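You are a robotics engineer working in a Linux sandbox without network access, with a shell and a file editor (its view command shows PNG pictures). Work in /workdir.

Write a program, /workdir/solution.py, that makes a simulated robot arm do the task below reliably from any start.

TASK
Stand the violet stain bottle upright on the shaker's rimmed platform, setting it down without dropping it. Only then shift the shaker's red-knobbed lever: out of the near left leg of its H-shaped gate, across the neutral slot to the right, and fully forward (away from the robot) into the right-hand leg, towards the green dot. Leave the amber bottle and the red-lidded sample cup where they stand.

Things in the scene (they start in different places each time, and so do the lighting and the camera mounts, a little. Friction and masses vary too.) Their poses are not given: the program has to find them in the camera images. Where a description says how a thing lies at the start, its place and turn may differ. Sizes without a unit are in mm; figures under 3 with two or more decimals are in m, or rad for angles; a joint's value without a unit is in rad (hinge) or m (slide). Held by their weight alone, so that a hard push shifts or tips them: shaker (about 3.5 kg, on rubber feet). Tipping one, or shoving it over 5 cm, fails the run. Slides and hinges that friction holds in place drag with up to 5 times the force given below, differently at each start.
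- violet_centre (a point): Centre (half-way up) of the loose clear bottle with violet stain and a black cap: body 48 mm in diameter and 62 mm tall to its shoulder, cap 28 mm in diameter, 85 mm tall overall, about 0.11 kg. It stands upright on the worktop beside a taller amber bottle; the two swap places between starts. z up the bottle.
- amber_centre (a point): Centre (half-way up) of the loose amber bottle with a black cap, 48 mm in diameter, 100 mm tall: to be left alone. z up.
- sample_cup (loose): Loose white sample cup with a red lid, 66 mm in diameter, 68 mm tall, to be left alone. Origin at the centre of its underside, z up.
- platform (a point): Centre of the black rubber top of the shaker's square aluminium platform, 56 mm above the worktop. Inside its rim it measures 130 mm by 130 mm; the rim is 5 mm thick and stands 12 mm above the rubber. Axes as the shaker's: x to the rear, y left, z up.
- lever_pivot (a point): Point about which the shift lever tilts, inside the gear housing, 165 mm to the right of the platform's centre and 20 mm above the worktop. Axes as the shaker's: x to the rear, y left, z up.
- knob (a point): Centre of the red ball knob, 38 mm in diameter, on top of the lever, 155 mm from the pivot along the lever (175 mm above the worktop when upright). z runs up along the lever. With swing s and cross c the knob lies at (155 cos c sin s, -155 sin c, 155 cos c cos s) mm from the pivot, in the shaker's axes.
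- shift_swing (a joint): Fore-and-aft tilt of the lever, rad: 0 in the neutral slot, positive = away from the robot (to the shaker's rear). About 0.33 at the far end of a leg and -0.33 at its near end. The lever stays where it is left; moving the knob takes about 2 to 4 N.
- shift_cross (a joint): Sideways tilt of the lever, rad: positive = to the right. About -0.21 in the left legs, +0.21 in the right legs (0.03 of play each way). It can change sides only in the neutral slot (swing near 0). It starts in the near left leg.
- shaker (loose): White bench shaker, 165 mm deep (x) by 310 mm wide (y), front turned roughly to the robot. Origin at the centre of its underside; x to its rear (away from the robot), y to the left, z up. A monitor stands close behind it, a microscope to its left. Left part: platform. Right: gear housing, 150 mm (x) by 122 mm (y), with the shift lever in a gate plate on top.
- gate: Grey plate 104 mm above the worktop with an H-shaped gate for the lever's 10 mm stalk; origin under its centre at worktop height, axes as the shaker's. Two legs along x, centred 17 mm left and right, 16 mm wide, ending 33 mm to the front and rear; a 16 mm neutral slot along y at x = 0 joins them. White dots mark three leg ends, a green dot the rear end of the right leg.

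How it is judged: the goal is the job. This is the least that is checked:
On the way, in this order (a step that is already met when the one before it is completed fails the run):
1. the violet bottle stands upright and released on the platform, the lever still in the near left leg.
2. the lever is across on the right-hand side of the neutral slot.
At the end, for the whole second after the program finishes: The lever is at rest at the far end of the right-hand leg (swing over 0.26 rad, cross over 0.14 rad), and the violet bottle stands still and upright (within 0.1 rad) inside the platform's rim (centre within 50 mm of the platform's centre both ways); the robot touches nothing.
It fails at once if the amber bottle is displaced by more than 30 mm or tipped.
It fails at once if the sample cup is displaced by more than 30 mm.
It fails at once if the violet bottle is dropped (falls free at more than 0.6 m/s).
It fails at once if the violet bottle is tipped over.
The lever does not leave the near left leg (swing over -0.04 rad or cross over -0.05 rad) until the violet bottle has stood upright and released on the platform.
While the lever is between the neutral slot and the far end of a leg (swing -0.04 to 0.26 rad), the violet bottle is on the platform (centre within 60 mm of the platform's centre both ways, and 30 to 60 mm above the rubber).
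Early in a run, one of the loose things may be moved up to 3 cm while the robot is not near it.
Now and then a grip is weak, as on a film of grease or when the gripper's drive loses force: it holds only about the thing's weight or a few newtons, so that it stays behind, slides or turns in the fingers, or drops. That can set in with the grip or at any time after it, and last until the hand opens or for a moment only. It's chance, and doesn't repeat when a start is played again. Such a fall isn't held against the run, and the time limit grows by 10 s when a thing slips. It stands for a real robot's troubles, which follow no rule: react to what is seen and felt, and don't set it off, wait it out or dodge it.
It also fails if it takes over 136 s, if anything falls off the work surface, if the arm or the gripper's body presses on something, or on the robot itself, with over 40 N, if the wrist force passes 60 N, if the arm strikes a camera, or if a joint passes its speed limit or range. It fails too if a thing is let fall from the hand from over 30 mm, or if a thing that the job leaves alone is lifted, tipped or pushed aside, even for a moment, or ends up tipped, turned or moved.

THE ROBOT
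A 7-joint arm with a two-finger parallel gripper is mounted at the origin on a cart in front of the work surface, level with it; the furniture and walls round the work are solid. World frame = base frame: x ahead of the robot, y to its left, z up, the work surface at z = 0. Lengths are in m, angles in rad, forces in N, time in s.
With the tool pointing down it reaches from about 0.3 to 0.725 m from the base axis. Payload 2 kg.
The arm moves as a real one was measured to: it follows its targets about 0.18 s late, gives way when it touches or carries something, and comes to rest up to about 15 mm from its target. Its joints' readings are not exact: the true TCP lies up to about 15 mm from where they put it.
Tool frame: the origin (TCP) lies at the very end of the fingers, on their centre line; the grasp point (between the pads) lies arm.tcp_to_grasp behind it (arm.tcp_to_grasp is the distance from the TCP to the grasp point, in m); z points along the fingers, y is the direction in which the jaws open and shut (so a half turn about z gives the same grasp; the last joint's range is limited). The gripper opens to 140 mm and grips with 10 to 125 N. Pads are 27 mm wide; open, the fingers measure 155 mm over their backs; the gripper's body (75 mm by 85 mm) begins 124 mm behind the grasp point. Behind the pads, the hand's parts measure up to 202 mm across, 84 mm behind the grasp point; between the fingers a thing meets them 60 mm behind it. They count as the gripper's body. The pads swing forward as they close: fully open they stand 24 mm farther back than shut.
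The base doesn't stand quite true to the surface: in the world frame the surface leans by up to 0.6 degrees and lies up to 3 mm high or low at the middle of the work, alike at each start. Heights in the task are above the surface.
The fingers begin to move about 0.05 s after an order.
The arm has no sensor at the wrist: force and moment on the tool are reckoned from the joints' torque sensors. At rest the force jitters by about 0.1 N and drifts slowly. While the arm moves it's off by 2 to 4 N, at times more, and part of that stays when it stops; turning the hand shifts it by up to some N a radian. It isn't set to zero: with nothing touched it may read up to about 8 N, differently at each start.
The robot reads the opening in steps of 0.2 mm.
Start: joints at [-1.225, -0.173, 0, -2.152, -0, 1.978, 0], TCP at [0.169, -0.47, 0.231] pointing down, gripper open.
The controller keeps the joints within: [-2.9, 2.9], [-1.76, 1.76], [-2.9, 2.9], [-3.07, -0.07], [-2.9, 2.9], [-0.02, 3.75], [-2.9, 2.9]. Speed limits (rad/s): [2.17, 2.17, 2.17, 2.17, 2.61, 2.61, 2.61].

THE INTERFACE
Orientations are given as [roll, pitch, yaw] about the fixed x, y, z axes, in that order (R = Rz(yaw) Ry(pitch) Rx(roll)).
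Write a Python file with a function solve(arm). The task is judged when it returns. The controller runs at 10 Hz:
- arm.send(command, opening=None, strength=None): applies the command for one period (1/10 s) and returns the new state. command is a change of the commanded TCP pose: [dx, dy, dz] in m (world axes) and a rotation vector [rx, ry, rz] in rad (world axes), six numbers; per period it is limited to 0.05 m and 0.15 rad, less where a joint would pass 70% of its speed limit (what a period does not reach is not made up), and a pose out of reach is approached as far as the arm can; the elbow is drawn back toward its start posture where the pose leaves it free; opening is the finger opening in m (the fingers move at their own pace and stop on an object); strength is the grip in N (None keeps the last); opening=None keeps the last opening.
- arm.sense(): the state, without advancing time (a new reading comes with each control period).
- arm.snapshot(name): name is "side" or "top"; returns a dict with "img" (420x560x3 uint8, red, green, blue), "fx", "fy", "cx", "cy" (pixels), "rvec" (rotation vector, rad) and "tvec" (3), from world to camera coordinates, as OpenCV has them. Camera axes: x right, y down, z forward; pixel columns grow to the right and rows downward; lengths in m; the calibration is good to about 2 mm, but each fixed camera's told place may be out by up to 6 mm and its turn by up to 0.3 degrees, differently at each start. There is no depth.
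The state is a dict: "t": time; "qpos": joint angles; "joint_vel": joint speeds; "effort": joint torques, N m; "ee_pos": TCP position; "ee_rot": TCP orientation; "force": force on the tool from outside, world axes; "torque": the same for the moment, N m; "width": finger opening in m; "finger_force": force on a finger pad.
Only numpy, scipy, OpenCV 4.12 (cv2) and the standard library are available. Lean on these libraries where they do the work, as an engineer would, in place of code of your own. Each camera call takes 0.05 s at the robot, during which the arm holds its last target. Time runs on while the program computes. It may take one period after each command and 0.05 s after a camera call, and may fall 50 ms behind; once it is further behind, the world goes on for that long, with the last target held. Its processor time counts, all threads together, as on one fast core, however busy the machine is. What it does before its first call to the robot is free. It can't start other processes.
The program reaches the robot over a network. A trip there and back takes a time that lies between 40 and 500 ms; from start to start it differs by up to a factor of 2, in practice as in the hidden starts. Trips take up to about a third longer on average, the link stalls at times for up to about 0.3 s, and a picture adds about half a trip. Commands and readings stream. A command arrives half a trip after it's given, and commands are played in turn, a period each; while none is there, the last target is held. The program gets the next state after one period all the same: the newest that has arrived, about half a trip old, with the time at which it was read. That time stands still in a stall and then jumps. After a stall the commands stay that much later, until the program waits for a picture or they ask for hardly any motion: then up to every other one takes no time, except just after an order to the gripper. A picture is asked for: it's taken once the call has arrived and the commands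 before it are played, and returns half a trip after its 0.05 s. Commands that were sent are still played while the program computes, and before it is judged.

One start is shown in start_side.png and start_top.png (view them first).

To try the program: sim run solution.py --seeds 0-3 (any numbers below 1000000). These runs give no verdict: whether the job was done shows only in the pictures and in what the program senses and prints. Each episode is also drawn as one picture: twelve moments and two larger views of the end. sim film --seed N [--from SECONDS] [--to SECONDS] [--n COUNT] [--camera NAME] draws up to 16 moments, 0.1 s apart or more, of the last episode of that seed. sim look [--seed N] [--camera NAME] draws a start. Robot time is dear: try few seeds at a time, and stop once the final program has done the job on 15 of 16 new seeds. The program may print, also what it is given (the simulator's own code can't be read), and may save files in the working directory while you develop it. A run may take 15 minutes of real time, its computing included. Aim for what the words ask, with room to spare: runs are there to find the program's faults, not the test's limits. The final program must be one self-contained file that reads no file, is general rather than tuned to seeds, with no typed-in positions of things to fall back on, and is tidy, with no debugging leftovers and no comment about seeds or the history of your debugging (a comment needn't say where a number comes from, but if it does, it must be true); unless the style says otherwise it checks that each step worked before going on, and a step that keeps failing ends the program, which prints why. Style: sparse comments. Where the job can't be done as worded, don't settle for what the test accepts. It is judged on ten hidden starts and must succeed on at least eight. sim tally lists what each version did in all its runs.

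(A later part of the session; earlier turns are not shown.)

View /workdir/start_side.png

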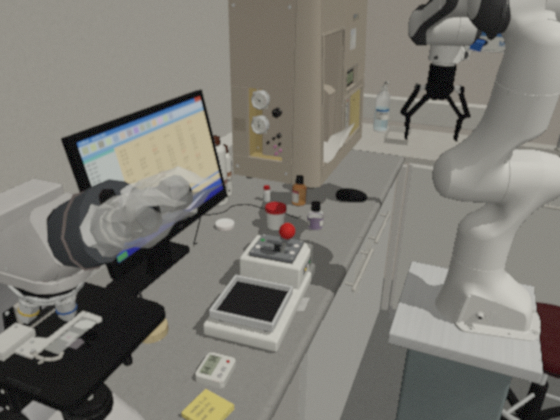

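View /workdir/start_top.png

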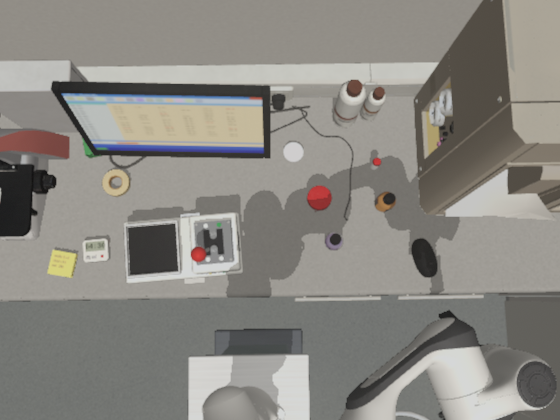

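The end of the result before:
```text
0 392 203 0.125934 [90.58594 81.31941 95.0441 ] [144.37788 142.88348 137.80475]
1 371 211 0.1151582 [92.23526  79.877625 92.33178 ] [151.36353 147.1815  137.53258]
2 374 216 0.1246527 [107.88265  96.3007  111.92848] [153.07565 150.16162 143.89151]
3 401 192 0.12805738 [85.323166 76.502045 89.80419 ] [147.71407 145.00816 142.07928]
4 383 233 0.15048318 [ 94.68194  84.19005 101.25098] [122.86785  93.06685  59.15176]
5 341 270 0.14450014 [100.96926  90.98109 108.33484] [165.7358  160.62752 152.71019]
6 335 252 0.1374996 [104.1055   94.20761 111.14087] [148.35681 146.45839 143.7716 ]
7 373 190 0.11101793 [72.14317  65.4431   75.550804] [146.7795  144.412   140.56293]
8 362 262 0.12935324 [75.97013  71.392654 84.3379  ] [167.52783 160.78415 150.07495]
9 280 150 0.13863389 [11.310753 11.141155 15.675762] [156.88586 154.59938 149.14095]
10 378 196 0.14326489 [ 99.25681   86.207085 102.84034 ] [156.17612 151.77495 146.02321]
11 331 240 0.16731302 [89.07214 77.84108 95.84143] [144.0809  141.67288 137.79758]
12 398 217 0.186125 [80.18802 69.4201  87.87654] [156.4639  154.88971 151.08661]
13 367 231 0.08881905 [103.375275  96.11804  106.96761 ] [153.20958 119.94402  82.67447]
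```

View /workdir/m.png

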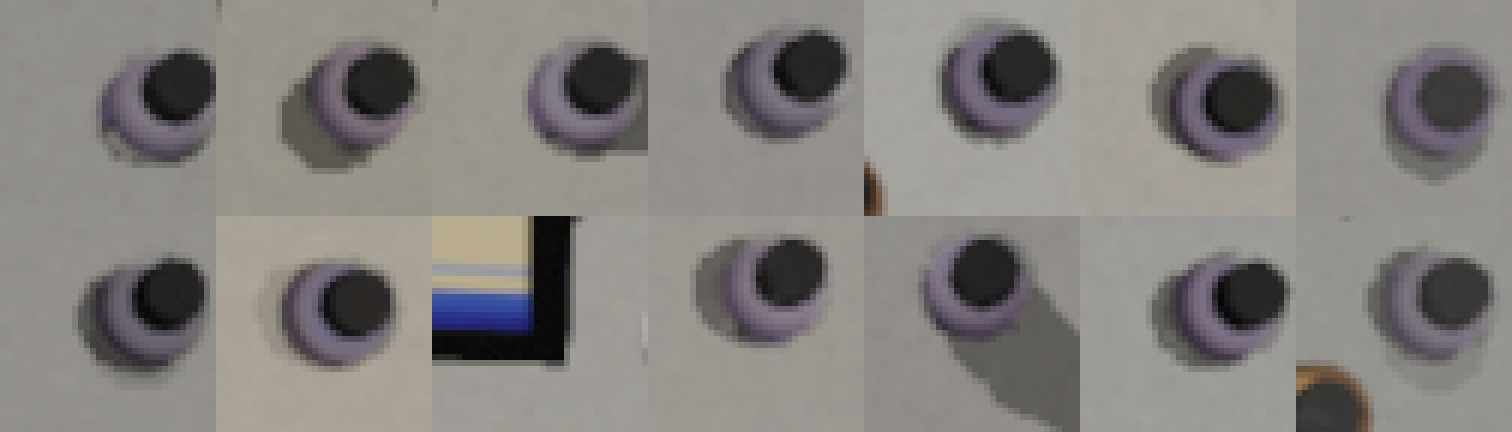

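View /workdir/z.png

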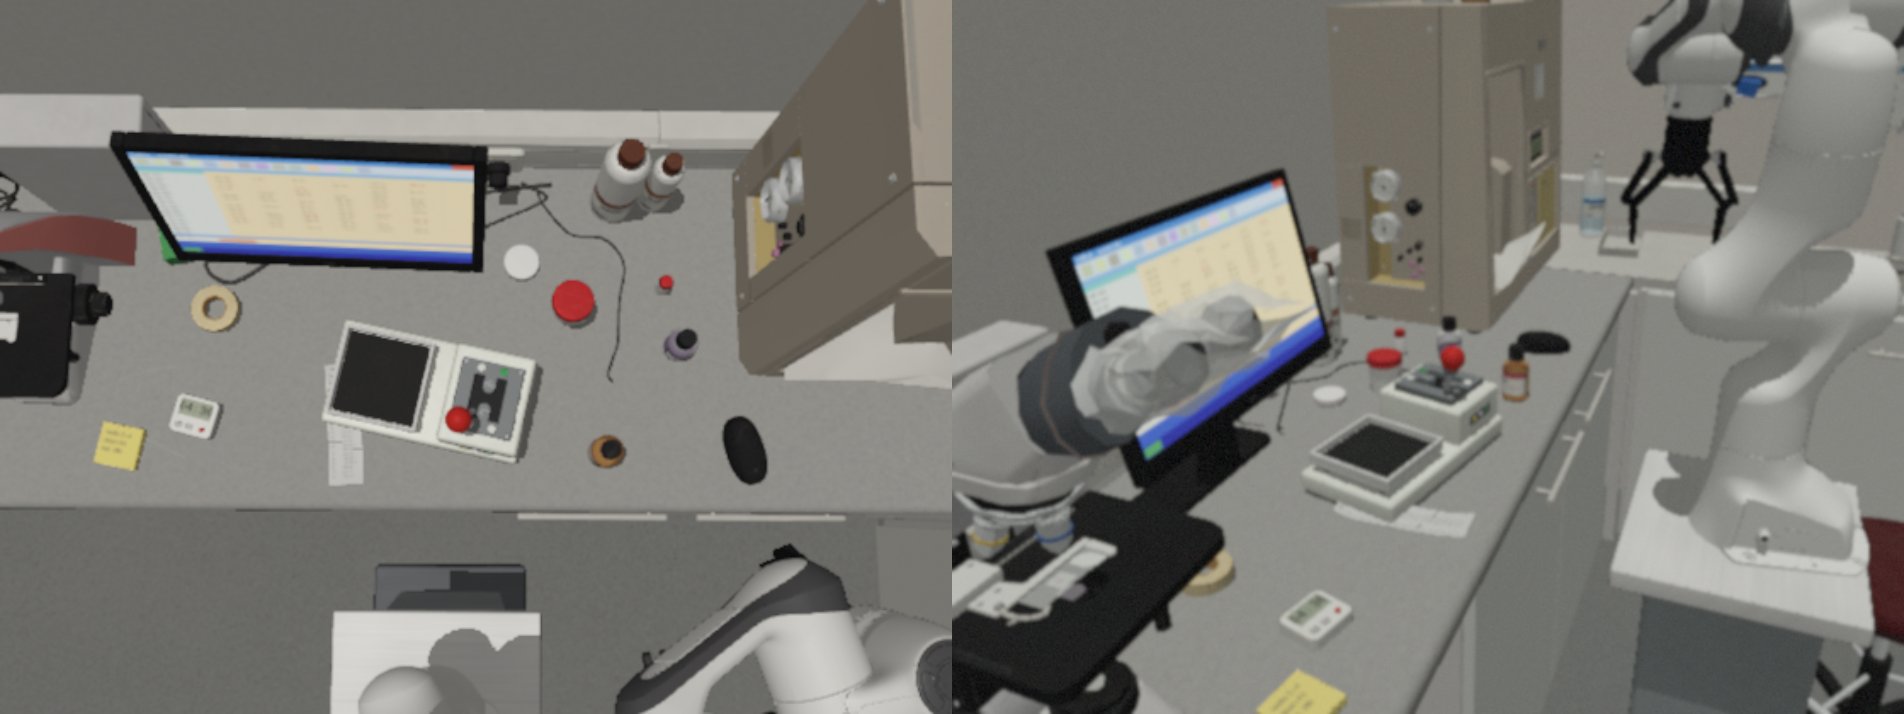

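```bash
cd /workdir; cat > vis.py <<'E'
import cv2
import numpy as np
from scipy import ndimage
from scipy.optimize import least_squares
from scipy.spatial.transform import Rotation

UP = np.array([0.0, 0.0, 1.0])
BENCH = (0.27, 0.76, -0.56, 0.42)
PLATFORM_Z, GATE_Z, PIVOT_Z = 0.056, 0.104, 0.020
LEVER, PIVOT_OFFSET, KNOB_R = 0.155, 0.165, 0.019
LEG_SWING, LEG_CROSS = 0.33, 0.21
BOTTLE_H, CAP_MID = 0.085, 0.078


class Failure(Exception):
    pass


class View:
    """One picture with its projection."""

    def __init__(self, shot):
        self.img = shot["img"].astype(np.float32)
        self.K = np.array([[shot["fx"], 0, shot["cx"]], [0, shot["fy"], shot["cy"]], [0, 0, 1]])
        self.R = cv2.Rodrigues(np.asarray(shot["rvec"], float))[0]
        self.eye = -self.R.T @ np.asarray(shot["tvec"], float)

    def project(self, points):
        q = (np.asarray(points) - self.eye) @ (self.K @ self.R).T
        return q[..., :2] / q[..., 2:]

    def at_height(self, pixel, z):
        ray = self.R.T @ np.linalg.solve(self.K, [pixel[0], pixel[1], 1.0])
        return self.eye + ray * (z - self.eye[2]) / ray[2]

    def slide(self, point, z):
        return self.at_height(self.project(point), z)

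    def plan(self, z, box, step):
        """The picture laid on the plane at height z, and the map from (row, column) to the world."""
        x0, x1, y0, y1 = box
        grid = np.array([[0, step, x0], [step, 0, y0], [0, 0, z]]) - np.outer(self.eye, UP)
        size = (round((y1 - y0) / step), round((x1 - x0) / step))
        img = cv2.warpPerspective(self.img, self.K @ self.R @ grid, size, borderMode=cv2.BORDER_REPLICATE,
                                  flags=cv2.INTER_LINEAR | cv2.WARP_INVERSE_MAP)
        return img, lambda row, col: np.array([x0 + row * step, y0 + col * step, z])


def around(p, r):
    return p[0] - r, p[0] + r, p[1] - r, p[1] + r


def ring_mean(img, inner, outer):
    n = int(np.ceil(outer))
    r = np.hypot(*np.mgrid[-n:n + 1, -n:n + 1])
    kernel = ((r >= inner) & (r <= outer)).astype(np.float32)
    return cv2.filter2D(img, -1, kernel / kernel.sum())


def peak(img):
    return np.unravel_index(np.argmax(img), img.shape)


def blobs(mask):
    count, labels, stats, centres = cv2.connectedComponentsWithStats(mask.astype(np.uint8))
    return [(labels, i, stats[i, cv2.CC_STAT_AREA], centres[i]) for i in range(1, count)]


def redness(img):
    return (img[..., 0] - np.maximum(img[..., 1], img[..., 2])) / (img[..., 0] + 15)


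def violetness(img):
    r, g, b = cv2.split(img)
    return np.clip(np.minimum(r - g + 3, b - g) / (g + 30), -0.05, 0.12)


def amberness(img):
    r, g, b = cv2.split(img)
    return np.clip(np.minimum(r - g, g - b) / (g + 30) - 0.08, -0.05, 0.12)


def balanced(img):
    grey = np.median(img[::4, ::4].reshape(-1, 3), axis=0)
    return img * (150 / grey).astype(np.float32)


def find_bottle(top, tint, cap_z, box=BENCH):
    """Centre of a black cap ringed by the given tint, or None."""
    step = 0.002
    img, world = top.plan(cap_z, box, step)
    img = balanced(img)
    grey = img.mean(2)
    ring = ring_mean(tint(img), 8, 13)
    dark = ring_mean(grey, 0, 5.5)
    row, col = peak(np.where(dark < 85, ring, -1))
    if dark[row, col] >= 85 or ring[row, col] < 0.025:
        return None
    img, world = top.plan(cap_z, around(world(row, col), 0.04), 0.001)
    grey = img.max(2)
    inner = ring_mean(grey, 0, 11)[28:53, 28:53]
    row, col = np.add(peak(-inner), 28)
    near = np.hypot(*(np.indices(grey.shape) - np.array([row, col])[:, None, None])) < 19
    low, high = inner.min(), np.percentile(grey[near], 80)
    weight = np.clip((low + 0.55 * (high - low) - grey) / (0.3 * (high - low)), 0, 1) * near
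    return world(*ndimage.center_of_mass(weight))


def find_red_disc(top, z, radius, box):
    """Centre of the red blob whose size best fits the radius, or None."""
    step = 0.001 if radius < 0.025 else 0.002
    img, world = top.plan(z, box, step)
    red = redness(img)
    found = [(abs(np.log(area * step ** 2 / (np.pi * radius ** 2))), c) for _, _, area, c in blobs(red > 0.3)]
    misfit, centre = min(found, key=lambda f: f[0], default=(np.inf, None))
    return world(centre[1], centre[0]) if misfit < 0.5 else None


def find_platform(top):
    """Centre and turn of the black rubber square."""
    step = 0.002
    img, world = top.plan(PLATFORM_Z + 0.006, BENCH, step)
    grey = balanced(img).max(2)
    mask = cv2.morphologyEx((grey < 95).astype(np.uint8), cv2.MORPH_OPEN, np.ones((5, 5), np.uint8))
    best = None
    for labels, i, area, _ in blobs(mask):
        if 0.7 < area * (step / 0.13) ** 2 < 1.3:
            (col, row), sides, angle = cv2.minAreaRect(cv2.findNonZero((labels == i).astype(np.uint8)))
            misfit = np.abs(np.array(sides) * step - 0.128).sum() + 0.1 * (1 - area / np.prod(sides))
            if misfit < 0.04 and (best is None or misfit < best[0]):
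                best = misfit, world(row, col), np.radians((45 - angle) % 90 - 45)
    if best is None:
        raise Failure("the shaker's platform is not in the top picture")
    return best[1] * [1, 1, 0] + PLATFORM_Z * UP, best[2]


def find_green_dot(top, guess):
    img, world = top.plan(GATE_Z, around(guess, 0.03), 0.001)
    green = (img[..., 1] - np.maximum(img[..., 0], img[..., 2])) / (img[..., 1] + 15)
    if green.max() < 0.12:
        return None
    return world(*ndimage.center_of_mass(np.clip(green - 0.5 * green.max(), 0, None)))
E
cat > t1.py <<'E'
from vis import *
import pickle,time
np.set_printoptions(precision=4,suppress=True,linewidth=200)
for s in range(14):
    d=pickle.load(open(f'data/s{s}.pkl','rb'));t=View(d['top'][0]);t0=time.time()
    p,yaw=find_platform(t);R=Rotation.from_euler('z',yaw).as_matrix()
    piv=p+R@[0,-.165,0];piv[2]=.02
    k=find_red_disc(t,.163,.019,around(piv+R@[-.05,.03,0],.06));g=find_green_dot(t,piv+R@[.045,-.017,0])
    v=find_bottle(t,violetness,.078);a=find_bottle(t,amberness,.093);c=find_red_disc(t,.064,.033,BENCH)
    print(s,p[:2],round(yaw,3),'k',(R.T@(k-piv))[:2],'g',(R.T@(g-piv))[:2],'v',v[:2],'a',a[:2],'c',c[:2],round(time.time()-t0,2))
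d=pickle.load(open(f'data/s0.pkl','rb'));T=View(d['top'][0]);S=View(d['side'][0])
def tri(a,b):
    a=np.array(a)/1.7;b=(np.array(b)-[952,0])/1.7
    r=least_squares(lambda p:np.r_[T.project(p)-a,S.project(p)-b],[.5,0,.1]);return r.x,r.fun
print('mon br',tri((482,270),(1331,345)),'tr',tri((487,150),(1284,170)),'tl',tri((112,133),(1047,252)))
print('analyser',T.at_height(np.array((745,372))/1.7,.02),T.at_height(np.array((738,310))/1.7,.02),T.at_height(np.array((733,170))/1.7,.02),T.at_height(np.array((785,378))/1.7,.02),T.at_height(np.array((950,388))/1.7,.02))
E
python3 t1.py
```

```text
0 [0.5082 0.0888] -0.219 k [-0.0427  0.0304] g [ 0.0449 -0.0175] v [ 0.5664 -0.3771] a [ 0.399  -0.2586] c [ 0.6291 -0.2073] 0.31
1 [0.4779 0.1044] 0.197 k [-0.0407  0.0325] g [ 0.0428 -0.0159] v [ 0.5072 -0.3316] a [ 0.3928 -0.2336] c [ 0.6726 -0.2113] 0.29
2 [0.5173 0.2178] -0.18 k [-0.0358  0.0297] g [ 0.0435 -0.0187] v [ 0.5109 -0.3412] a [ 0.4129 -0.2224] c [ 0.6853 -0.2317] 0.3
3 [0.5568 0.1221] 0.038 k [-0.0255  0.0324] g [ 0.044  -0.0175] v [ 0.5802 -0.4113] a [ 0.365  -0.2925] c [ 0.6754 -0.2251] 0.29
4 [0.4719 0.0845] -0.188 k [-0.0265  0.032 ] g [ 0.0433 -0.0161] v [ 0.4901 -0.3608] a [ 0.4385 -0.2794] c [ 0.6788 -0.2089] 0.33
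5 [0.5092 0.0895] -0.087 k [-0.0422  0.0317] g [ 0.0409 -0.0164] v [ 0.3721 -0.2491] a [ 0.5303 -0.3471] c [ 0.6955 -0.2138] 0.3
6 [0.5067 0.2165] -0.051 k [-0.0439  0.0353] g [ 0.0436 -0.0163] v [ 0.4147 -0.2455] a [ 0.5249 -0.37  ] c [ 0.7005 -0.2186] 0.35
7 [0.547  0.2112] -0.124 k [-0.0425  0.0318] g [ 0.045 -0.016] v [ 0.5766 -0.3604] a [ 0.3973 -0.2463] c [ 0.6767 -0.2198] 0.32
8 [0.4688 0.2114] 0.124 k [-0.0419  0.0325] g [ 0.0447 -0.0174] v [ 0.3987 -0.3022] a [ 0.5648 -0.3962] c [ 0.6403 -0.2192] 0.34
9 [0.5073 0.1443] 0.114 k [-0.0296  0.0305] g [ 0.0437 -0.0159] v [ 0.4395 -0.1497] a [ 0.5609 -0.3863] c [ 0.6963 -0.2085] 0.31
10 [0.4719 0.0478] -0.157 k [-0.0281  0.0334] g [ 0.0438 -0.0161] v [ 0.5744 -0.3655] a [ 0.3838 -0.2993] c [ 0.6794 -0.2076] 0.34
11 [0.4997 0.1934] -0.208 k [-0.0416  0.0326] g [ 0.0436 -0.0169] v [ 0.484  -0.2042] a [ 0.5535 -0.364 ] c [ 0.6478 -0.2445] 0.31
12 [0.5043 0.169 ] -0.145 k [-0.0268  0.0317] g [ 0.0432 -0.0157] v [ 0.5299 -0.412 ] a [ 0.4292 -0.3052] c [ 0.6214 -0.214 ] 0.31
13 [0.4614 0.2296] -0.103 k [-0.031   0.0316] g [ 0.043  -0.0163] v [ 0.467  -0.3051] a [ 0.4162 -0.2475] c [ 0.6524 -0.213 ] 0.33
mon br (array([ 0.6595, -0.0678,  0.1251]), array([ 0.3489,  0.8259, -0.9723, -0.1747])) tr (array([ 0.7367, -0.0729,  0.4068]), array([ 1.4248,  2.8107, -3.8836, -0.94  ])) tl (array([0.759 , 0.3806, 0.4049]), array([ 1.3652,  1.8917, -1.9203, -0.7534]))
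analyser [ 0.5234 -0.4832  0.02  ] [ 0.6229 -0.4757  0.02  ] [ 0.8546 -0.476   0.02  ] [ 0.514  -0.5459  0.02  ] [ 0.499  -0.8055  0.02  ]
```

```bash
cd /workdir; cat > e1_body.py <<'E'
import pickle
def orient(yaw, lean):
    """jaw axis heading yaw; lean tips the fingers about the jaw axis"""
    y=np.array([np.cos(yaw),np.sin(yaw),0]); z=-UP; x=np.cross(y,z)
    return Rotation.from_rotvec(y*lean)*Rotation.from_matrix(np.c_[x,y,z])
def solve(arm):
    np.set_printoptions(precision=4,suppress=True,linewidth=200)
    s=arm.sense(); st={'p':s['ee_pos'].copy(),'R':Rotation.from_euler('xyz',s['ee_rot'])}; log=[]; shots=[]
    print(st['R'].as_matrix())
    def move(p,R,op=None,v=.2):
        d=np.array(p)-st['p']; r=(R*st['R'].inv()).as_rotvec()
        n=int(np.ceil(10*1.5*max(np.linalg.norm(d)/v,np.linalg.norm(r)/.8,.3)))
        u=np.linspace(0,1,n+1);u=np.diff(u*u*(3-2*u))
        for k in list(u)+[0]*10:
            s=arm.send(np.r_[d*k,r*k],opening=op); st['p']=st['p']+d*k; log.append((st['p'].copy(),s))
        st['R']=R
        print(round(s['t'],1),st['p'],s['ee_pos']-st['p'],(Rotation.from_euler('xyz',s['ee_rot'])*R.inv()).as_rotvec(),s['force'],s['qpos'])
    def shot():
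        a=arm.snapshot('top');b=arm.snapshot('side');shots.append((a,b,arm.send(np.zeros(6))))
    shot()
    move([.36,-.28,.25],orient(np.pi,0),.09);shot()
    move([.5,-.33,.14],orient(np.pi,0));shot()
    move([.5,-.33,.14],orient(np.pi,.2),0.0);shot()
    move([.48,-.25,.16],orient(np.pi*1.25,0),0.14);shot()
    move([.48,-.2,.16],orient(np.pi*1.5,.7),0);shot()
    move([.48,-.2,.16],orient(np.pi*1.5,.7),0.08);shot()
    move([.45,-.2,.25],orient(np.pi,0),0.08)
    move([.47,-.05,.21],orient(np.pi,0),0.08);shot()
    for i in range(4): move(st['p']+[.003,0,0],st['R'])
    for i in range(4): move(st['p']+[0,.003,0],st['R'])
    pickle.dump((log,shots),open('data/e1.pkl','wb'))
E
cat vis.py e1_body.py > e1.py; sim run e1.py --seeds 0
cat > show.py <<'E'
from vis import *
import pickle,sys
log,shots=pickle.load(open(sys.argv[1],'rb'));rows=[[],[]]
for a,b,s in shots[1:]:
    for i,c in enumerate((a,b)):
        v=View(c);u=v.project(s['ee_pos']);im=cv2.getRectSubPix(c['img'],(130,130),tuple(map(float,u)))[...,::-1]
        im=cv2.resize(im,None,fx=3.5,fy=3.5,interpolation=cv2.INTER_CUBIC);cv2.circle(im,(227,227),2,(0,255,0),-1);rows[i].append(im)
while len(rows[0])%4:
    for r in rows:r.append(r[0]*0)
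cv2.imwrite('m.png',np.vstack([np.hstack(r[i:i+4]) for i in range(0,len(rows[0]),4) for r in rows]))
E
python3 show.py data/e1.pkl
```

View /workdir/m.png

```text
seed 0: ran (46.03 s)
  peaks (forces smoothed over 0.04 s; joint_speed as a share of its limit): {'wrist_N': 1.14, 'joint_speed': 0.48}
  printed:
    [[ 0.3389 -0.9408  0.0006]
     [-0.9408 -0.3389 -0.0016]
     [ 0.0017  0.     -1.    ]]
    4.4 [ 0.36 -0.28  0.25] [ 0.0023 -0.0047 -0.002 ] [-0.0055  0.0014  0.0166] [ 1.6665  0.8706 -3.8495] [-0.919  -0.3138  0.2317 -2.2414  0.0705  1.9372  0.8308]
    8.3 [ 0.5  -0.33  0.14] [-0.0039  0.0075 -0.0003] [ 0.0158 -0.0072  0.0117] [ 3.8434  2.1852 -2.3742] [-0.7164  0.1798  0.1379 -1.9649 -0.0088  2.1403  0.9832]
    11.2 [ 0.5  -0.33  0.14] [ 0.0045  0.002  -0.0022] [0.0248 0.007  0.0061] [ 2.1542  0.7237 -5.0777] [-0.5804  0.1382  0.078  -2.0544 -0.2171  2.2608  1.1932]
    15.3 [ 0.48 -0.25  0.16] [ 0.0054 -0.0076 -0.0026] [-0.0203  0.0059 -0.0191] [-1.4793 -0.1704 -2.7934] [-0.5333  0.0319  0.0569 -2.1104 -0.0269  2.1459  0.3426]
    19.8 [ 0.48 -0.2   0.16] [ 0.0015 -0.0041 -0.0071] [-0.0007  0.0334 -0.0118] [-3.1529 -0.964  -5.4605] [ 0.1537 -0.4487 -0.6225 -2.8535  0.5948  3.0732 -1.0709]
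    22.8 [ 0.48 -0.2   0.16] [ 0.0016 -0.0043 -0.0073] [ 0.0005  0.0326 -0.0129] [-3.3431 -0.4995 -5.4459] [ 0.1582 -0.449  -0.6278 -2.8535  0.5948  3.0748 -1.0709]
    28.4 [ 0.45 -0.2   0.25] [-0.0014  0.0038 -0.0025] [ 0.006  -0.0175  0.0123] [ 2.1143  1.6231 -3.0412] [-0.7005 -0.2356  0.2586 -2.1684  0.0784  1.9524  1.0814]
    30.6 [ 0.47 -0.05  0.21] [ 0.0013 -0.0006  0.0008] [0.0026 0.0153 0.0171] [ 4.566   0.1991 -2.5827] [-0.3812 -0.2303  0.2575 -2.2524  0.0648  2.0131  1.3948]
    33.8 [ 0.473 -0.05   0.21 ] [-0.0007  0.0038  0.0026] [0.019  0.0079 0.0108] [ 3.5164  0.5429 -1.648 ] [-0.261  -0.2303  0.1428 -2.2548  0.0558  2.016   1.4136]
    35.3 [ 0.476 -0.05   0.21 ] [-0.0029  0.0039  0.0026] [0.0182 0.006  0.0106] [ 3.6355  0.7865 -1.3121] [-0.2037 -0.2283  0.0897 -2.2548  0.0417  2.0189  1.4255]
    36.8 [ 0.479 -0.05   0.21 ] [-0.0047  0.0042  0.0011] [0.0182 0.0054 0.0107] [ 3.49    1.1474 -0.7573] [-0.17   -0.2236  0.0588 -2.2548  0.0339  2.0238  1.4325]
    38.3 [ 0.482 -0.05   0.21 ] [-0.0065  0.0044 -0.0003] [0.0182 0.0046 0.0107] [ 3.202   0.4894 -0.4514] [-0.1506 -0.2196  0.0412 -2.2548  0.0296  2.0285  1.4365]
    39.8 [ 0.482 -0.047  0.21 ] [-0.0062  0.0044 -0.0003] [0.0183 0.0047 0.0108] [ 3.0283  1.526  -0.702 ] [-0.1363 -0.2196  0.0335 -2.2548  0.0278  2.0285  1.444 ]
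    41.3 [ 0.482 -0.044  0.21 ] [-0.006   0.0043 -0.0003] [0.0183 0.0048 0.0108] [ 2.3522  2.4689 -0.7114] [-0.1255 -0.2196  0.0292 -2.2548  0.0268  2.0285  1.451 ]
    42.8 [ 0.482 -0.041  0.21 ] [-0.0057  0.0043 -0.0003] [0.0183 0.0049 0.0108] [ 2.9366  1.0672 -1.7644] [-0.1165 -0.2196  0.0265 -2.2548  0.0263  2.0285  1.4577]
    44.3 [ 0.482 -0.038  0.21 ] [-0.0055  0.0042 -0.0003] [0.0183 0.005  0.0108] [ 2.4232  0.6126 -1.984 ] [-0.1085 -0.2196  0.0247 -2.2548  0.0258  2.0285  1.4641]
seed 0 drawn, picture: /workdir/pics/film_15_0.png
1 run
```

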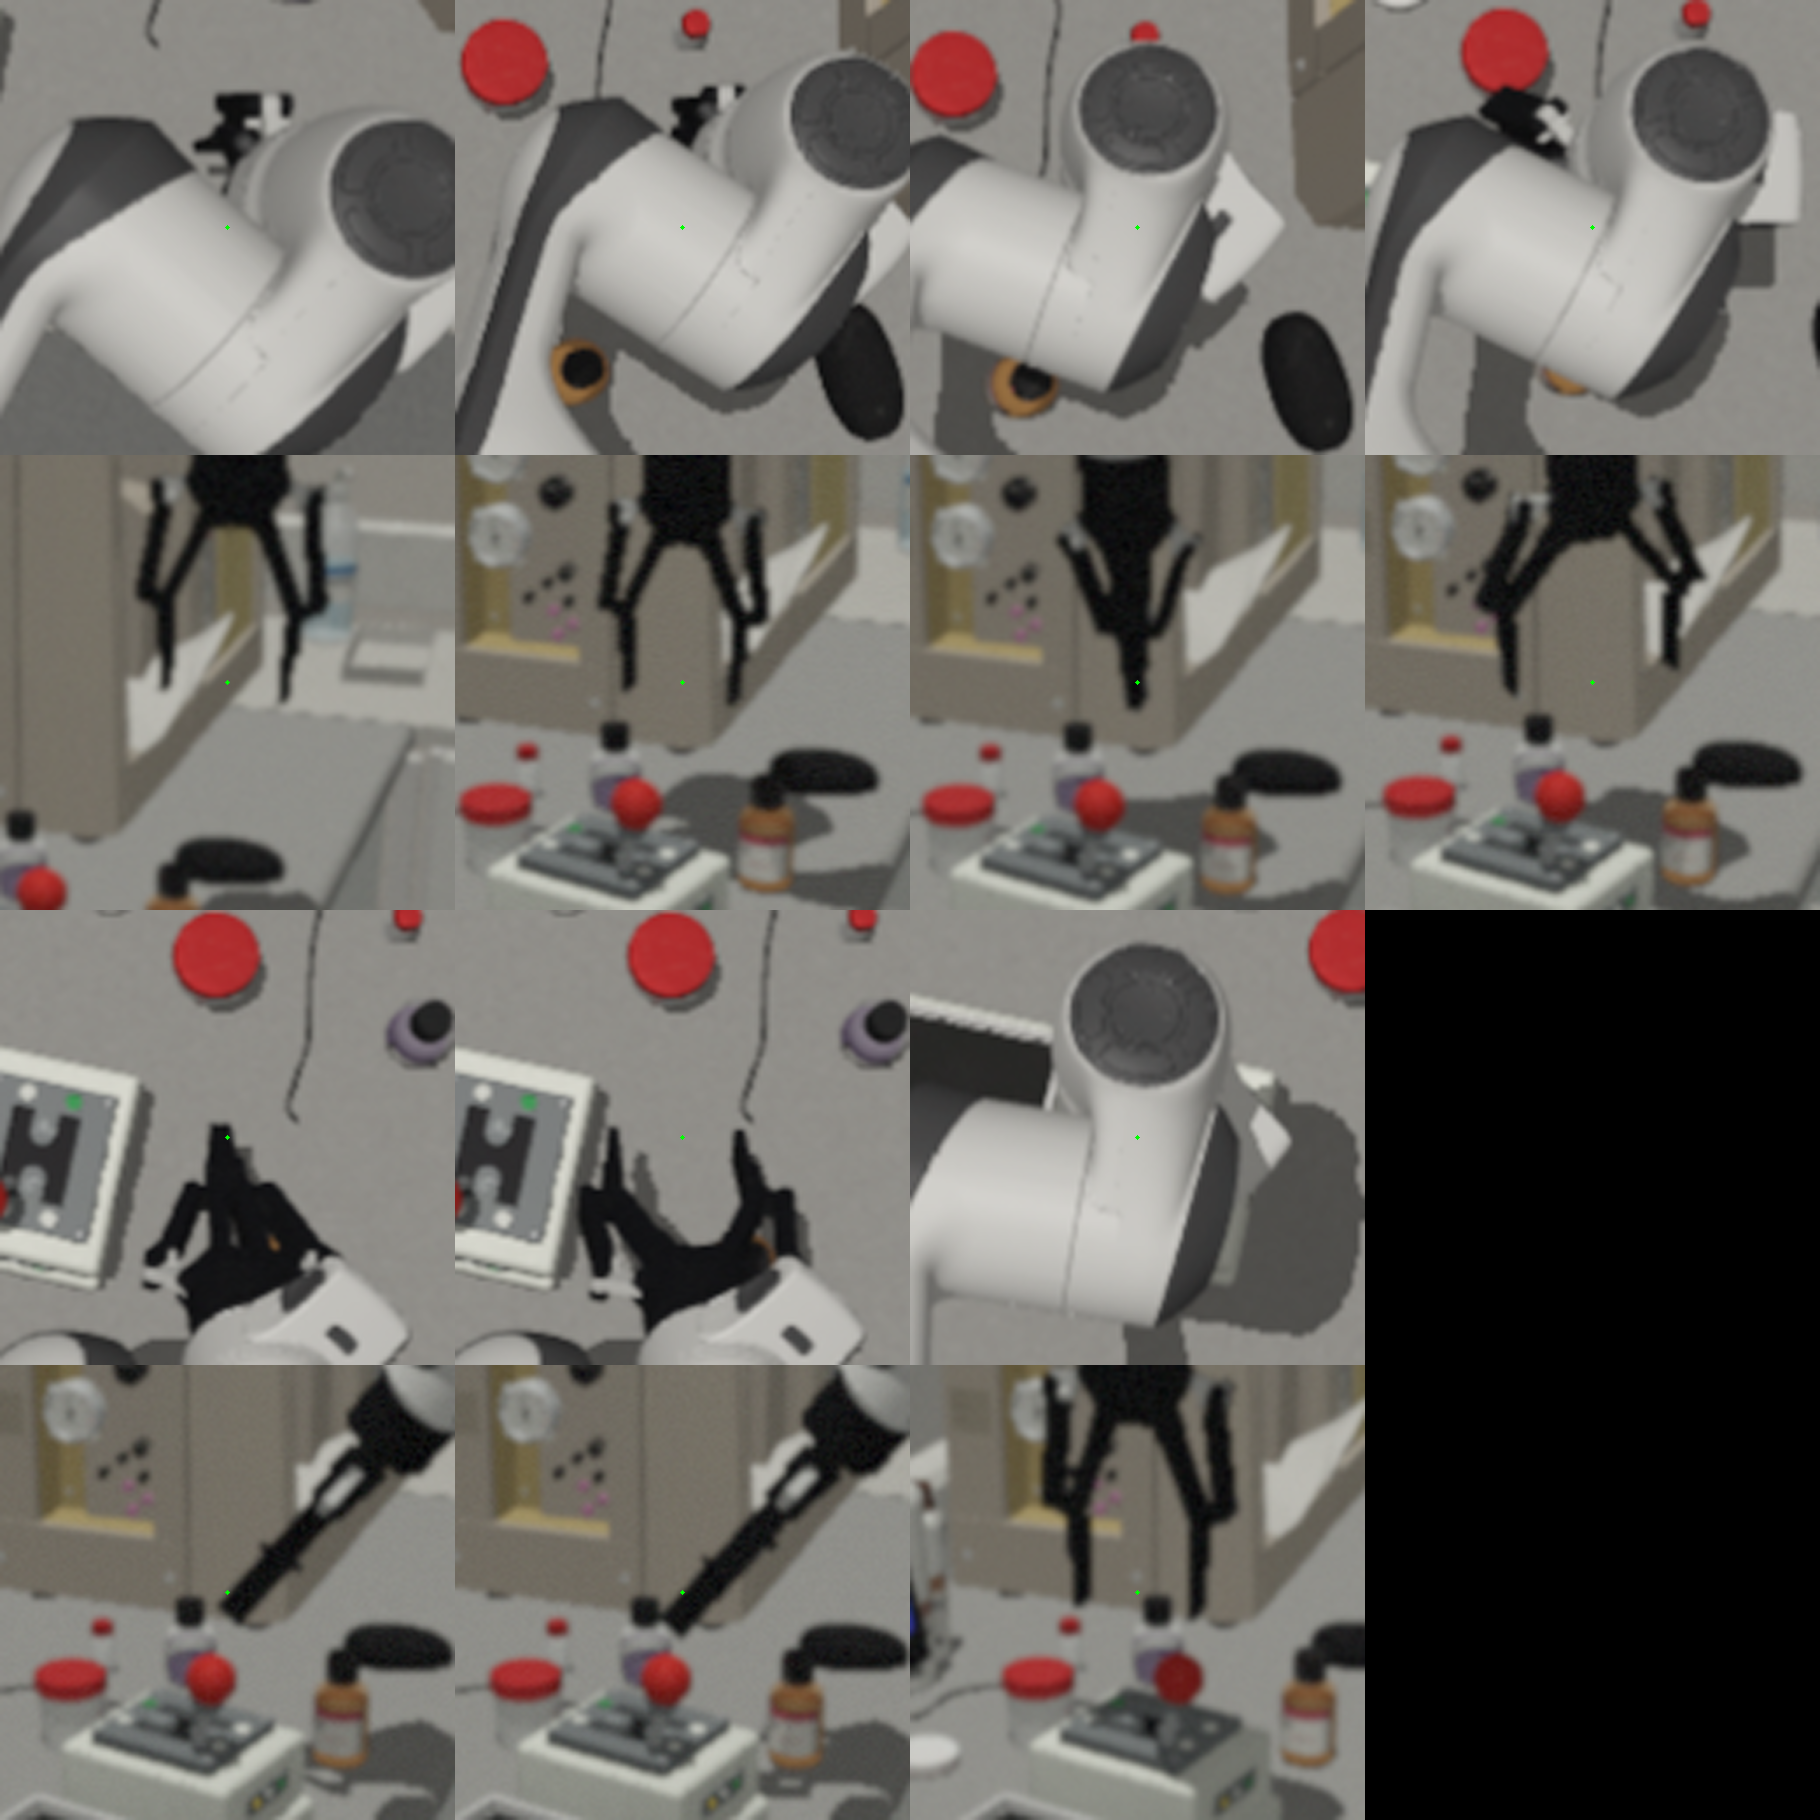

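```bash
cd /workdir; cat > kin.py <<'E'


DH = [(0, 0.333, 0), (0, 0, -1), (0, 0.316, 1), (0.0825, 0, 1), (-0.0825, 0.384, -1), (0, 0, 1), (0.088, 0, 1)]


def joint_frames(q):
    T, frames = np.eye(4), []
    for (a, d, side), angle in zip(DH, q):
        c, s, ca = np.cos(angle), np.sin(angle), 1 - abs(side)
        T = T @ [[c, -s, 0, a], [s * ca, c * ca, -side, -side * d], [s * side, c * side, ca, ca * d], [0, 0, 0, 1]]
        frames.append(T)
    return np.array(frames)


def match_shape(view, seen, trust, inside, blank=None, reach=14):
    """Pixel shift that best lays the outline of the 3-D points `inside` on the 0..1 map `seen`, and the misfit."""
    zoom, band = 4, 3
    outline = view.project(inside)
    corner = np.floor(outline.min(0)).astype(int) - band - 1
    size = np.ceil(outline.max(0)).astype(int) + band + 2 - corner

    def fill(points):
        mask = np.zeros(size[::-1] * zoom, np.float32)
        hull = cv2.convexHull(np.round(((points - corner + 0.5) * zoom - 0.5) * 16).astype(np.int32))
        return cv2.fillConvexPoly(mask, hull, 1.0, shift=4)

    def window(img):
        origin = corner - reach - 0.5 + 0.5 / zoom
        warp = np.array([[1 / zoom, 0, origin[0]], [0, 1 / zoom, origin[1]]])
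        return cv2.warpAffine(img.astype(np.float32), warp, tuple(int(v) for v in (size + 2 * reach) * zoom),
                              flags=cv2.INTER_LINEAR | cv2.WARP_INVERSE_MAP)

    shape = fill(outline)
    care = cv2.dilate(shape, cv2.getStructuringElement(cv2.MORPH_ELLIPSE, (2 * band * zoom + 1,) * 2))
    if blank is not None:
        care *= 1 - cv2.dilate(fill(view.project(blank)), np.ones((2 * band * zoom + 1,) * 2, np.uint8))
    shape = cv2.GaussianBlur(shape, (0, 0), 0.5 * zoom)
    seen, trust = window(seen), window(trust)

    def total(a, b):
        return cv2.matchTemplate(a, b, cv2.TM_CCORR)

    error = total(trust * seen ** 2, care) - 2 * total(trust * seen, care * shape) + total(trust, care * shape ** 2)
    error = (error + 0.12 * total(1 - trust, care)) / care.sum()
    row, col = peak(-error)
    return np.array([col, row]) / zoom - reach, error[row, col]


def box_points(p, R, half_x, half_y, z0, z1):
    return p + R.apply([[x, y, z] for x in (-half_x, half_x) for y in (-half_y, half_y) for z in (z0, z1)])


def find_fingertips(view, empty, p, R):
    """Pixel of the shut fingers' end, given the same view without the hand, or None."""
    grey, behind = view.img.mean(2), empty.img.mean(2)
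    seen = np.clip((0.62 * behind - grey) / (0.35 * behind + 1), 0, 1)
    trust = np.clip((cv2.erode(behind, np.ones((3, 3))) - 50) / 25, 0, 1)
    fingers = np.vstack([box_points(p, R, 0.0135, 0.007, -0.06, 0), box_points(p, R, 0.0135, 0.013, -0.06, -0.04)])
    shift, misfit = match_shape(view, seen, trust, fingers, box_points(p, R, 0.0135, 0.02, -0.07, -0.06))
    return view.project(p) + shift, misfit
E
cat vis.py kin.py > lib.py; cat > t2.py <<'E'
from lib import *
import pickle,time
np.set_printoptions(precision=4,suppress=True,linewidth=200)
log,shots=pickle.load(open('data/e1.pkl','rb'))
for a,b,s in shots:
    T=joint_frames(s['qpos'])[-1];R=Rotation.from_euler('xyz',s['ee_rot'])
    print(T[:3,:3].T@(s['ee_pos']-T[:3,3]),Rotation.from_matrix(T[:3,:3].T@R.as_matrix()).as_rotvec())
    if s['width']<.005:
        for i,c in enumerate((a,b)):
            t0=time.time();u,m=find_fingertips(View(c),View(shots[0][i]),s['ee_pos'],R);print('   ',u-View(c).project(s['ee_pos']),m,time.time()-t0)
for c,s in log[:75]: print(round(s['t'],2),c,s['ee_pos'],s['force'].round(1),round(s['width'],4),np.abs(s['joint_vel']).max().round(3))
E
python3 t2.py
```

```text
[ 0.     -0.      0.3509] [ 0.  0. -0.]
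[-0.     -0.      0.3509] [ 0. -0. -0.]
[-0.     -0.      0.3509] [ 0. -0. -0.]
[-0.     -0.      0.3509] [ 0. -0.  0.]
    [-2.    3.75] -5.296154e-08 0.027227401733398438
    [-0.25 -2.25] 0.09598652 0.023418188095092773
[-0.     -0.      0.3509] [ 0. -0.  0.]
[ 0.     -0.      0.3509] [0. 0. 0.]
    [-2.5   2.25] 0.03196776 0.02553534507751465
    [1.5 5. ] 0.07199512 0.0649271011352539
[ 0.     -0.      0.3509] [0. 0. 0.]
[-0.     -0.      0.3509] [ 0. -0. -0.]
1.37 [ 0.1709 -0.4695  0.2322] [ 0.1696 -0.4708  0.2321] [ 1.8  1.  -1.8] 0.14 0.001
1.47 [ 0.1745 -0.4659  0.2325] [ 0.1696 -0.4708  0.2321] [ 1.9  0.9 -1.9] 0.14 0.001
1.57 [ 0.1802 -0.4602  0.2331] [ 0.1696 -0.4708  0.2321] [ 1.9  0.9 -1.9] 0.14 0.001
1.66 [ 0.1877 -0.4526  0.2338] [ 0.1696 -0.4708  0.2321] [ 2.1  0.9 -1.8] 0.14 0.001
1.77 [ 0.1968 -0.4435  0.2346] [ 0.1696 -0.4708  0.2321] [ 2.   0.9 -2.2] 0.1361 0.002
1.87 [ 0.2074 -0.433   0.2356] [ 0.1697 -0.4708  0.2321] [ 2.   1.  -2.3] 0.1113 0.004
1.97 [ 0.219  -0.4213  0.2367] [ 0.1705 -0.4705  0.2321] [ 2.   1.5 -2.5] 0.0906 0.035
2.06 [ 0.2314 -0.4088  0.2379] [ 0.173  -0.4695  0.2321] [ 0.9  1.4 -3.4] 0.0901 0.126
2.17 [ 0.2445 -0.3957  0.2391] [ 0.1793 -0.467   0.2323] [ 0.3  1.9 -4.5] 0.0901 0.251
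2.27 [ 0.258  -0.3822  0.2404] [ 0.1876 -0.4619  0.2326] [-2.   1.  -2.9] 0.0901 0.343
2.37 [ 0.2716 -0.3686  0.2417] [ 0.1973 -0.454   0.2333] [-0.1 -0.2 -5.1] 0.0901 0.402
2.47 [ 0.2851 -0.3551  0.2429] [ 0.2079 -0.4444  0.2346] [ 0.5  1.  -3. ] 0.0901 0.45
2.57 [ 0.2982 -0.342   0.2442] [ 0.2197 -0.433   0.2361] [ 2.   0.6 -2.6] 0.0901 0.493
2.67 [ 0.3106 -0.3295  0.2454] [ 0.2326 -0.4205  0.2377] [ 0.9  1.2 -3.2] 0.0901 0.533
2.77 [ 0.3223 -0.3178  0.2464] [ 0.2462 -0.407   0.2392] [ 0.9  1.1 -3.5] 0.0901 0.562
2.86 [ 0.3328 -0.3073  0.2474] [ 0.2589 -0.3943  0.2405] [ 0.1  0.3 -2.7] 0.0901 0.579
2.97 [ 0.3419 -0.2981  0.2483] [ 0.274  -0.3791  0.2419] [ 2.2  1.6 -2.4] 0.0901 0.588
3.07 [ 0.3495 -0.2906  0.249 ] [ 0.2876 -0.3652  0.2432] [ 4.6  0.9 -3.7] 0.0901 0.584
3.17 [ 0.3551 -0.2849  0.2495] [ 0.3008 -0.3518  0.2444] [ 2.7  0.1 -3.8] 0.0901 0.57
3.27 [ 0.3587 -0.2813  0.2499] [ 0.3133 -0.339   0.2455] [ 1.7  0.6 -1.2] 0.0901 0.545
3.37 [ 0.36 -0.28  0.25] [ 0.3248 -0.3271  0.2464] [ 0.8 -1.2 -2.8] 0.0901 0.509
3.47 [ 0.36 -0.28  0.25] [ 0.335  -0.3162  0.2469] [-0.1  2.4 -1.4] 0.0901 0.461
3.57 [ 0.36 -0.28  0.25] [ 0.3436 -0.3068  0.2471] [ 0.9  1.1 -2.8] 0.0901 0.401
3.67 [ 0.36 -0.28  0.25] [ 0.3504 -0.2989  0.247 ] [ 1.9  0.5 -3.5] 0.0901 0.33
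3.77 [ 0.36 -0.28  0.25] [ 0.3555 -0.2929  0.247 ] [ 2.3  0.4 -3.7] 0.0901 0.245
3.87 [ 0.36 -0.28  0.25] [ 0.3588 -0.2888  0.247 ] [ 1.8 -0.4 -3.1] 0.0901 0.152
3.97 [ 0.36 -0.28  0.25] [ 0.3607 -0.2864  0.247 ] [ 1.4  0.4 -3. ] 0.0901 0.079
4.07 [ 0.36 -0.28  0.25] [ 0.3615 -0.2854  0.2471] [ 1.3  1.5 -2.5] 0.0901 0.07
4.17 [ 0.36 -0.28  0.25] [ 0.3619 -0.2851  0.2474] [ 1.5  1.4 -2.7] 0.0901 0.08
4.27 [ 0.36 -0.28  0.25] [ 0.362  -0.2849  0.2477] [ 2.2  1.  -2.9] 0.0901 0.085
4.37 [ 0.36 -0.28  0.25] [ 0.3623 -0.2847  0.248 ] [ 1.7  0.9 -3.8] 0.0901 0.084
5.95 [ 0.362  -0.2807  0.2484] [ 0.365  -0.2815  0.2495] [ 1.3  0.2 -3.5] 0.0901 0.001
6.06 [ 0.3678 -0.2828  0.2439] [ 0.365  -0.2815  0.2495] [ 1.3  0.2 -3.4] 0.0901 0.001
6.16 [ 0.3765 -0.2859  0.237 ] [ 0.365  -0.2815  0.2495] [ 1.3  0.3 -3.4] 0.0901 0.001
6.26 [ 0.3878 -0.2899  0.2282] [ 0.365  -0.2815  0.2495] [ 1.3  0.2 -3.5] 0.0901 0.003
6.35 [ 0.4008 -0.2946  0.2179] [ 0.3651 -0.2814  0.2495] [ 1.5  0.5 -3.2] 0.0901 0.033
6.46 [ 0.4151 -0.2997  0.2067] [ 0.3654 -0.281   0.2496] [ 1.3  0.2 -3.1] 0.0901 0.051
6.56 [ 0.43  -0.305  0.195] [ 0.366  -0.28    0.2493] [ 1.   0.1 -2.6] 0.0901 0.06
6.65 [ 0.4449 -0.3103  0.1833] [ 0.3678 -0.2788  0.2471] [ 1.2  1.2 -1.6] 0.0901 0.107
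6.76 [ 0.4592 -0.3154  0.1721] [ 0.3737 -0.2795  0.2404] [ 0.2  2.5 -1.7] 0.0901 0.246
6.86 [ 0.4722 -0.3201  0.1618] [ 0.3822 -0.2818  0.2309] [ 0.9  2.9 -2.5] 0.0901 0.363
6.96 [ 0.4835 -0.3241  0.153 ] [ 0.3934 -0.2855  0.2199] [ 0.5  0.9 -1.5] 0.0901 0.467
7.05 [ 0.4922 -0.3272  0.1461] [ 0.4054 -0.2898  0.2094] [ 1.2  0.6 -2.1] 0.0901 0.53
7.16 [ 0.498  -0.3293  0.1416] [ 0.4208 -0.2954  0.1965] [ 2.2  1.3 -0.6] 0.0901 0.564
7.26 [ 0.5  -0.33  0.14] [ 0.4353 -0.3004  0.1846] [ 3.2  1.6 -3.5] 0.0901 0.565
7.36 [ 0.5  -0.33  0.14] [ 0.4494 -0.3051  0.1732] [ 2.   0.6 -2.5] 0.0901 0.539
7.46 [ 0.5  -0.33  0.14] [ 0.4627 -0.3092  0.1626] [ 3.4 -0.1 -3.4] 0.0901 0.49
7.56 [ 0.5  -0.33  0.14] [ 0.4742 -0.3127  0.1533] [ 3.7  2.6 -1.6] 0.0901 0.417
7.66 [ 0.5  -0.33  0.14] [ 0.4834 -0.3157  0.1459] [ 4.3  2.1 -2.8] 0.0901 0.322
7.75 [ 0.5  -0.33  0.14] [ 0.4893 -0.3178  0.1411] [ 4.1  2.2 -3.5] 0.0901 0.215
7.86 [ 0.5  -0.33  0.14] [ 0.4932 -0.3195  0.1383] [ 4.3  1.8 -2.3] 0.0901 0.093
7.96 [ 0.5  -0.33  0.14] [ 0.4948 -0.3208  0.1381] [ 3.4  1.7 -2.6] 0.0901 0.056
8.06 [ 0.5  -0.33  0.14] [ 0.4956 -0.3216  0.1389] [ 4.   2.3 -2.5] 0.0901 0.051
8.16 [ 0.5  -0.33  0.14] [ 0.496  -0.3222  0.1395] [ 4.   2.4 -2.6] 0.0901 0.049
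8.26 [ 0.5  -0.33  0.14] [ 0.4961 -0.3225  0.1397] [ 3.8  2.2 -2.4] 0.0901 0.048
9.84 [ 0.5  -0.33  0.14] [ 0.4956 -0.3234  0.1394] [ 3.6  1.8 -1.8] 0.0901 0.001
9.94 [ 0.5  -0.33  0.14] [ 0.4956 -0.3234  0.1394] [ 3.6  1.9 -2. ] 0.0901 0.001
10.04 [ 0.5  -0.33  0.14] [ 0.4956 -0.3234  0.1394] [ 3.4  1.9 -1.8] 0.0901 0.001
10.13 [ 0.5  -0.33  0.14] [ 0.4956 -0.3234  0.1394] [ 3.6  1.8 -1.9] 0.0901 0.001
10.24 [ 0.5  -0.33  0.14] [ 0.4955 -0.3234  0.1394] [ 3.6  1.6 -1.9] 0.0859 0.02
10.34 [ 0.5  -0.33  0.14] [ 0.4959 -0.3234  0.1395] [ 2.9  1.4 -2.1] 0.0614 0.078
10.44 [ 0.5  -0.33  0.14] [ 0.4983 -0.3262  0.1402] [ 2.2  1.9 -2.4] 0.0365 0.349
10.53 [ 0.5  -0.33  0.14] [ 0.5023 -0.3299  0.14  ] [ 1.6  0.9 -2.8] 0.0134 0.542
10.64 [ 0.5  -0.33  0.14] [ 0.5064 -0.331   0.1381] [ 3.3 -0.3 -2.2] 0.0 0.58
10.73 [ 0.5  -0.33  0.14] [ 0.5085 -0.3284  0.1365] [ 2.6  0.9 -2.3] 0.0 0.439
10.84 [ 0.5  -0.33  0.14] [ 0.509  -0.3246  0.1358] [ 2.7  1.5 -1.7] 0.0 0.175
10.93 [ 0.5  -0.33  0.14] [ 0.508  -0.3236  0.1362] [ 2.6  1.5 -3.3] 0.0 0.068
11.04 [ 0.5  -0.33  0.14] [ 0.5063 -0.3252  0.1372] [ 3.2  1.2 -3.7] 0.0 0.055
11.14 [ 0.5  -0.33  0.14] [ 0.505  -0.327   0.1377] [ 2.1  0.7 -4. ] 0.0 0.044
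11.24 [ 0.5  -0.33  0.14] [ 0.5045 -0.328   0.1378] [ 2.2  0.7 -5.1] 0.0 0.035
12.81 [ 0.4998 -0.3291  0.1402] [ 0.5045 -0.328   0.1376] [ 2.6  1.3 -5.1] 0.0 0.0
12.91 [ 0.4991 -0.3266  0.1409] [ 0.5045 -0.328   0.1376] [ 2.4  1.  -5.1] 0.0 0.001
13.0 [ 0.4982 -0.3226  0.1418] [ 0.5045 -0.328   0.1376] [ 2.5  1.  -5.2] 0.0 0.0
13.11 [ 0.4969 -0.3175  0.1431] [ 0.5045 -0.328   0.1376] [ 2.5  1.1 -5.2] 0.0 0.001
13.21 [ 0.4954 -0.3114  0.1446] [ 0.5045 -0.3281  0.1376] [ 2.5  0.9 -5.1] 0.0042 0.013
```

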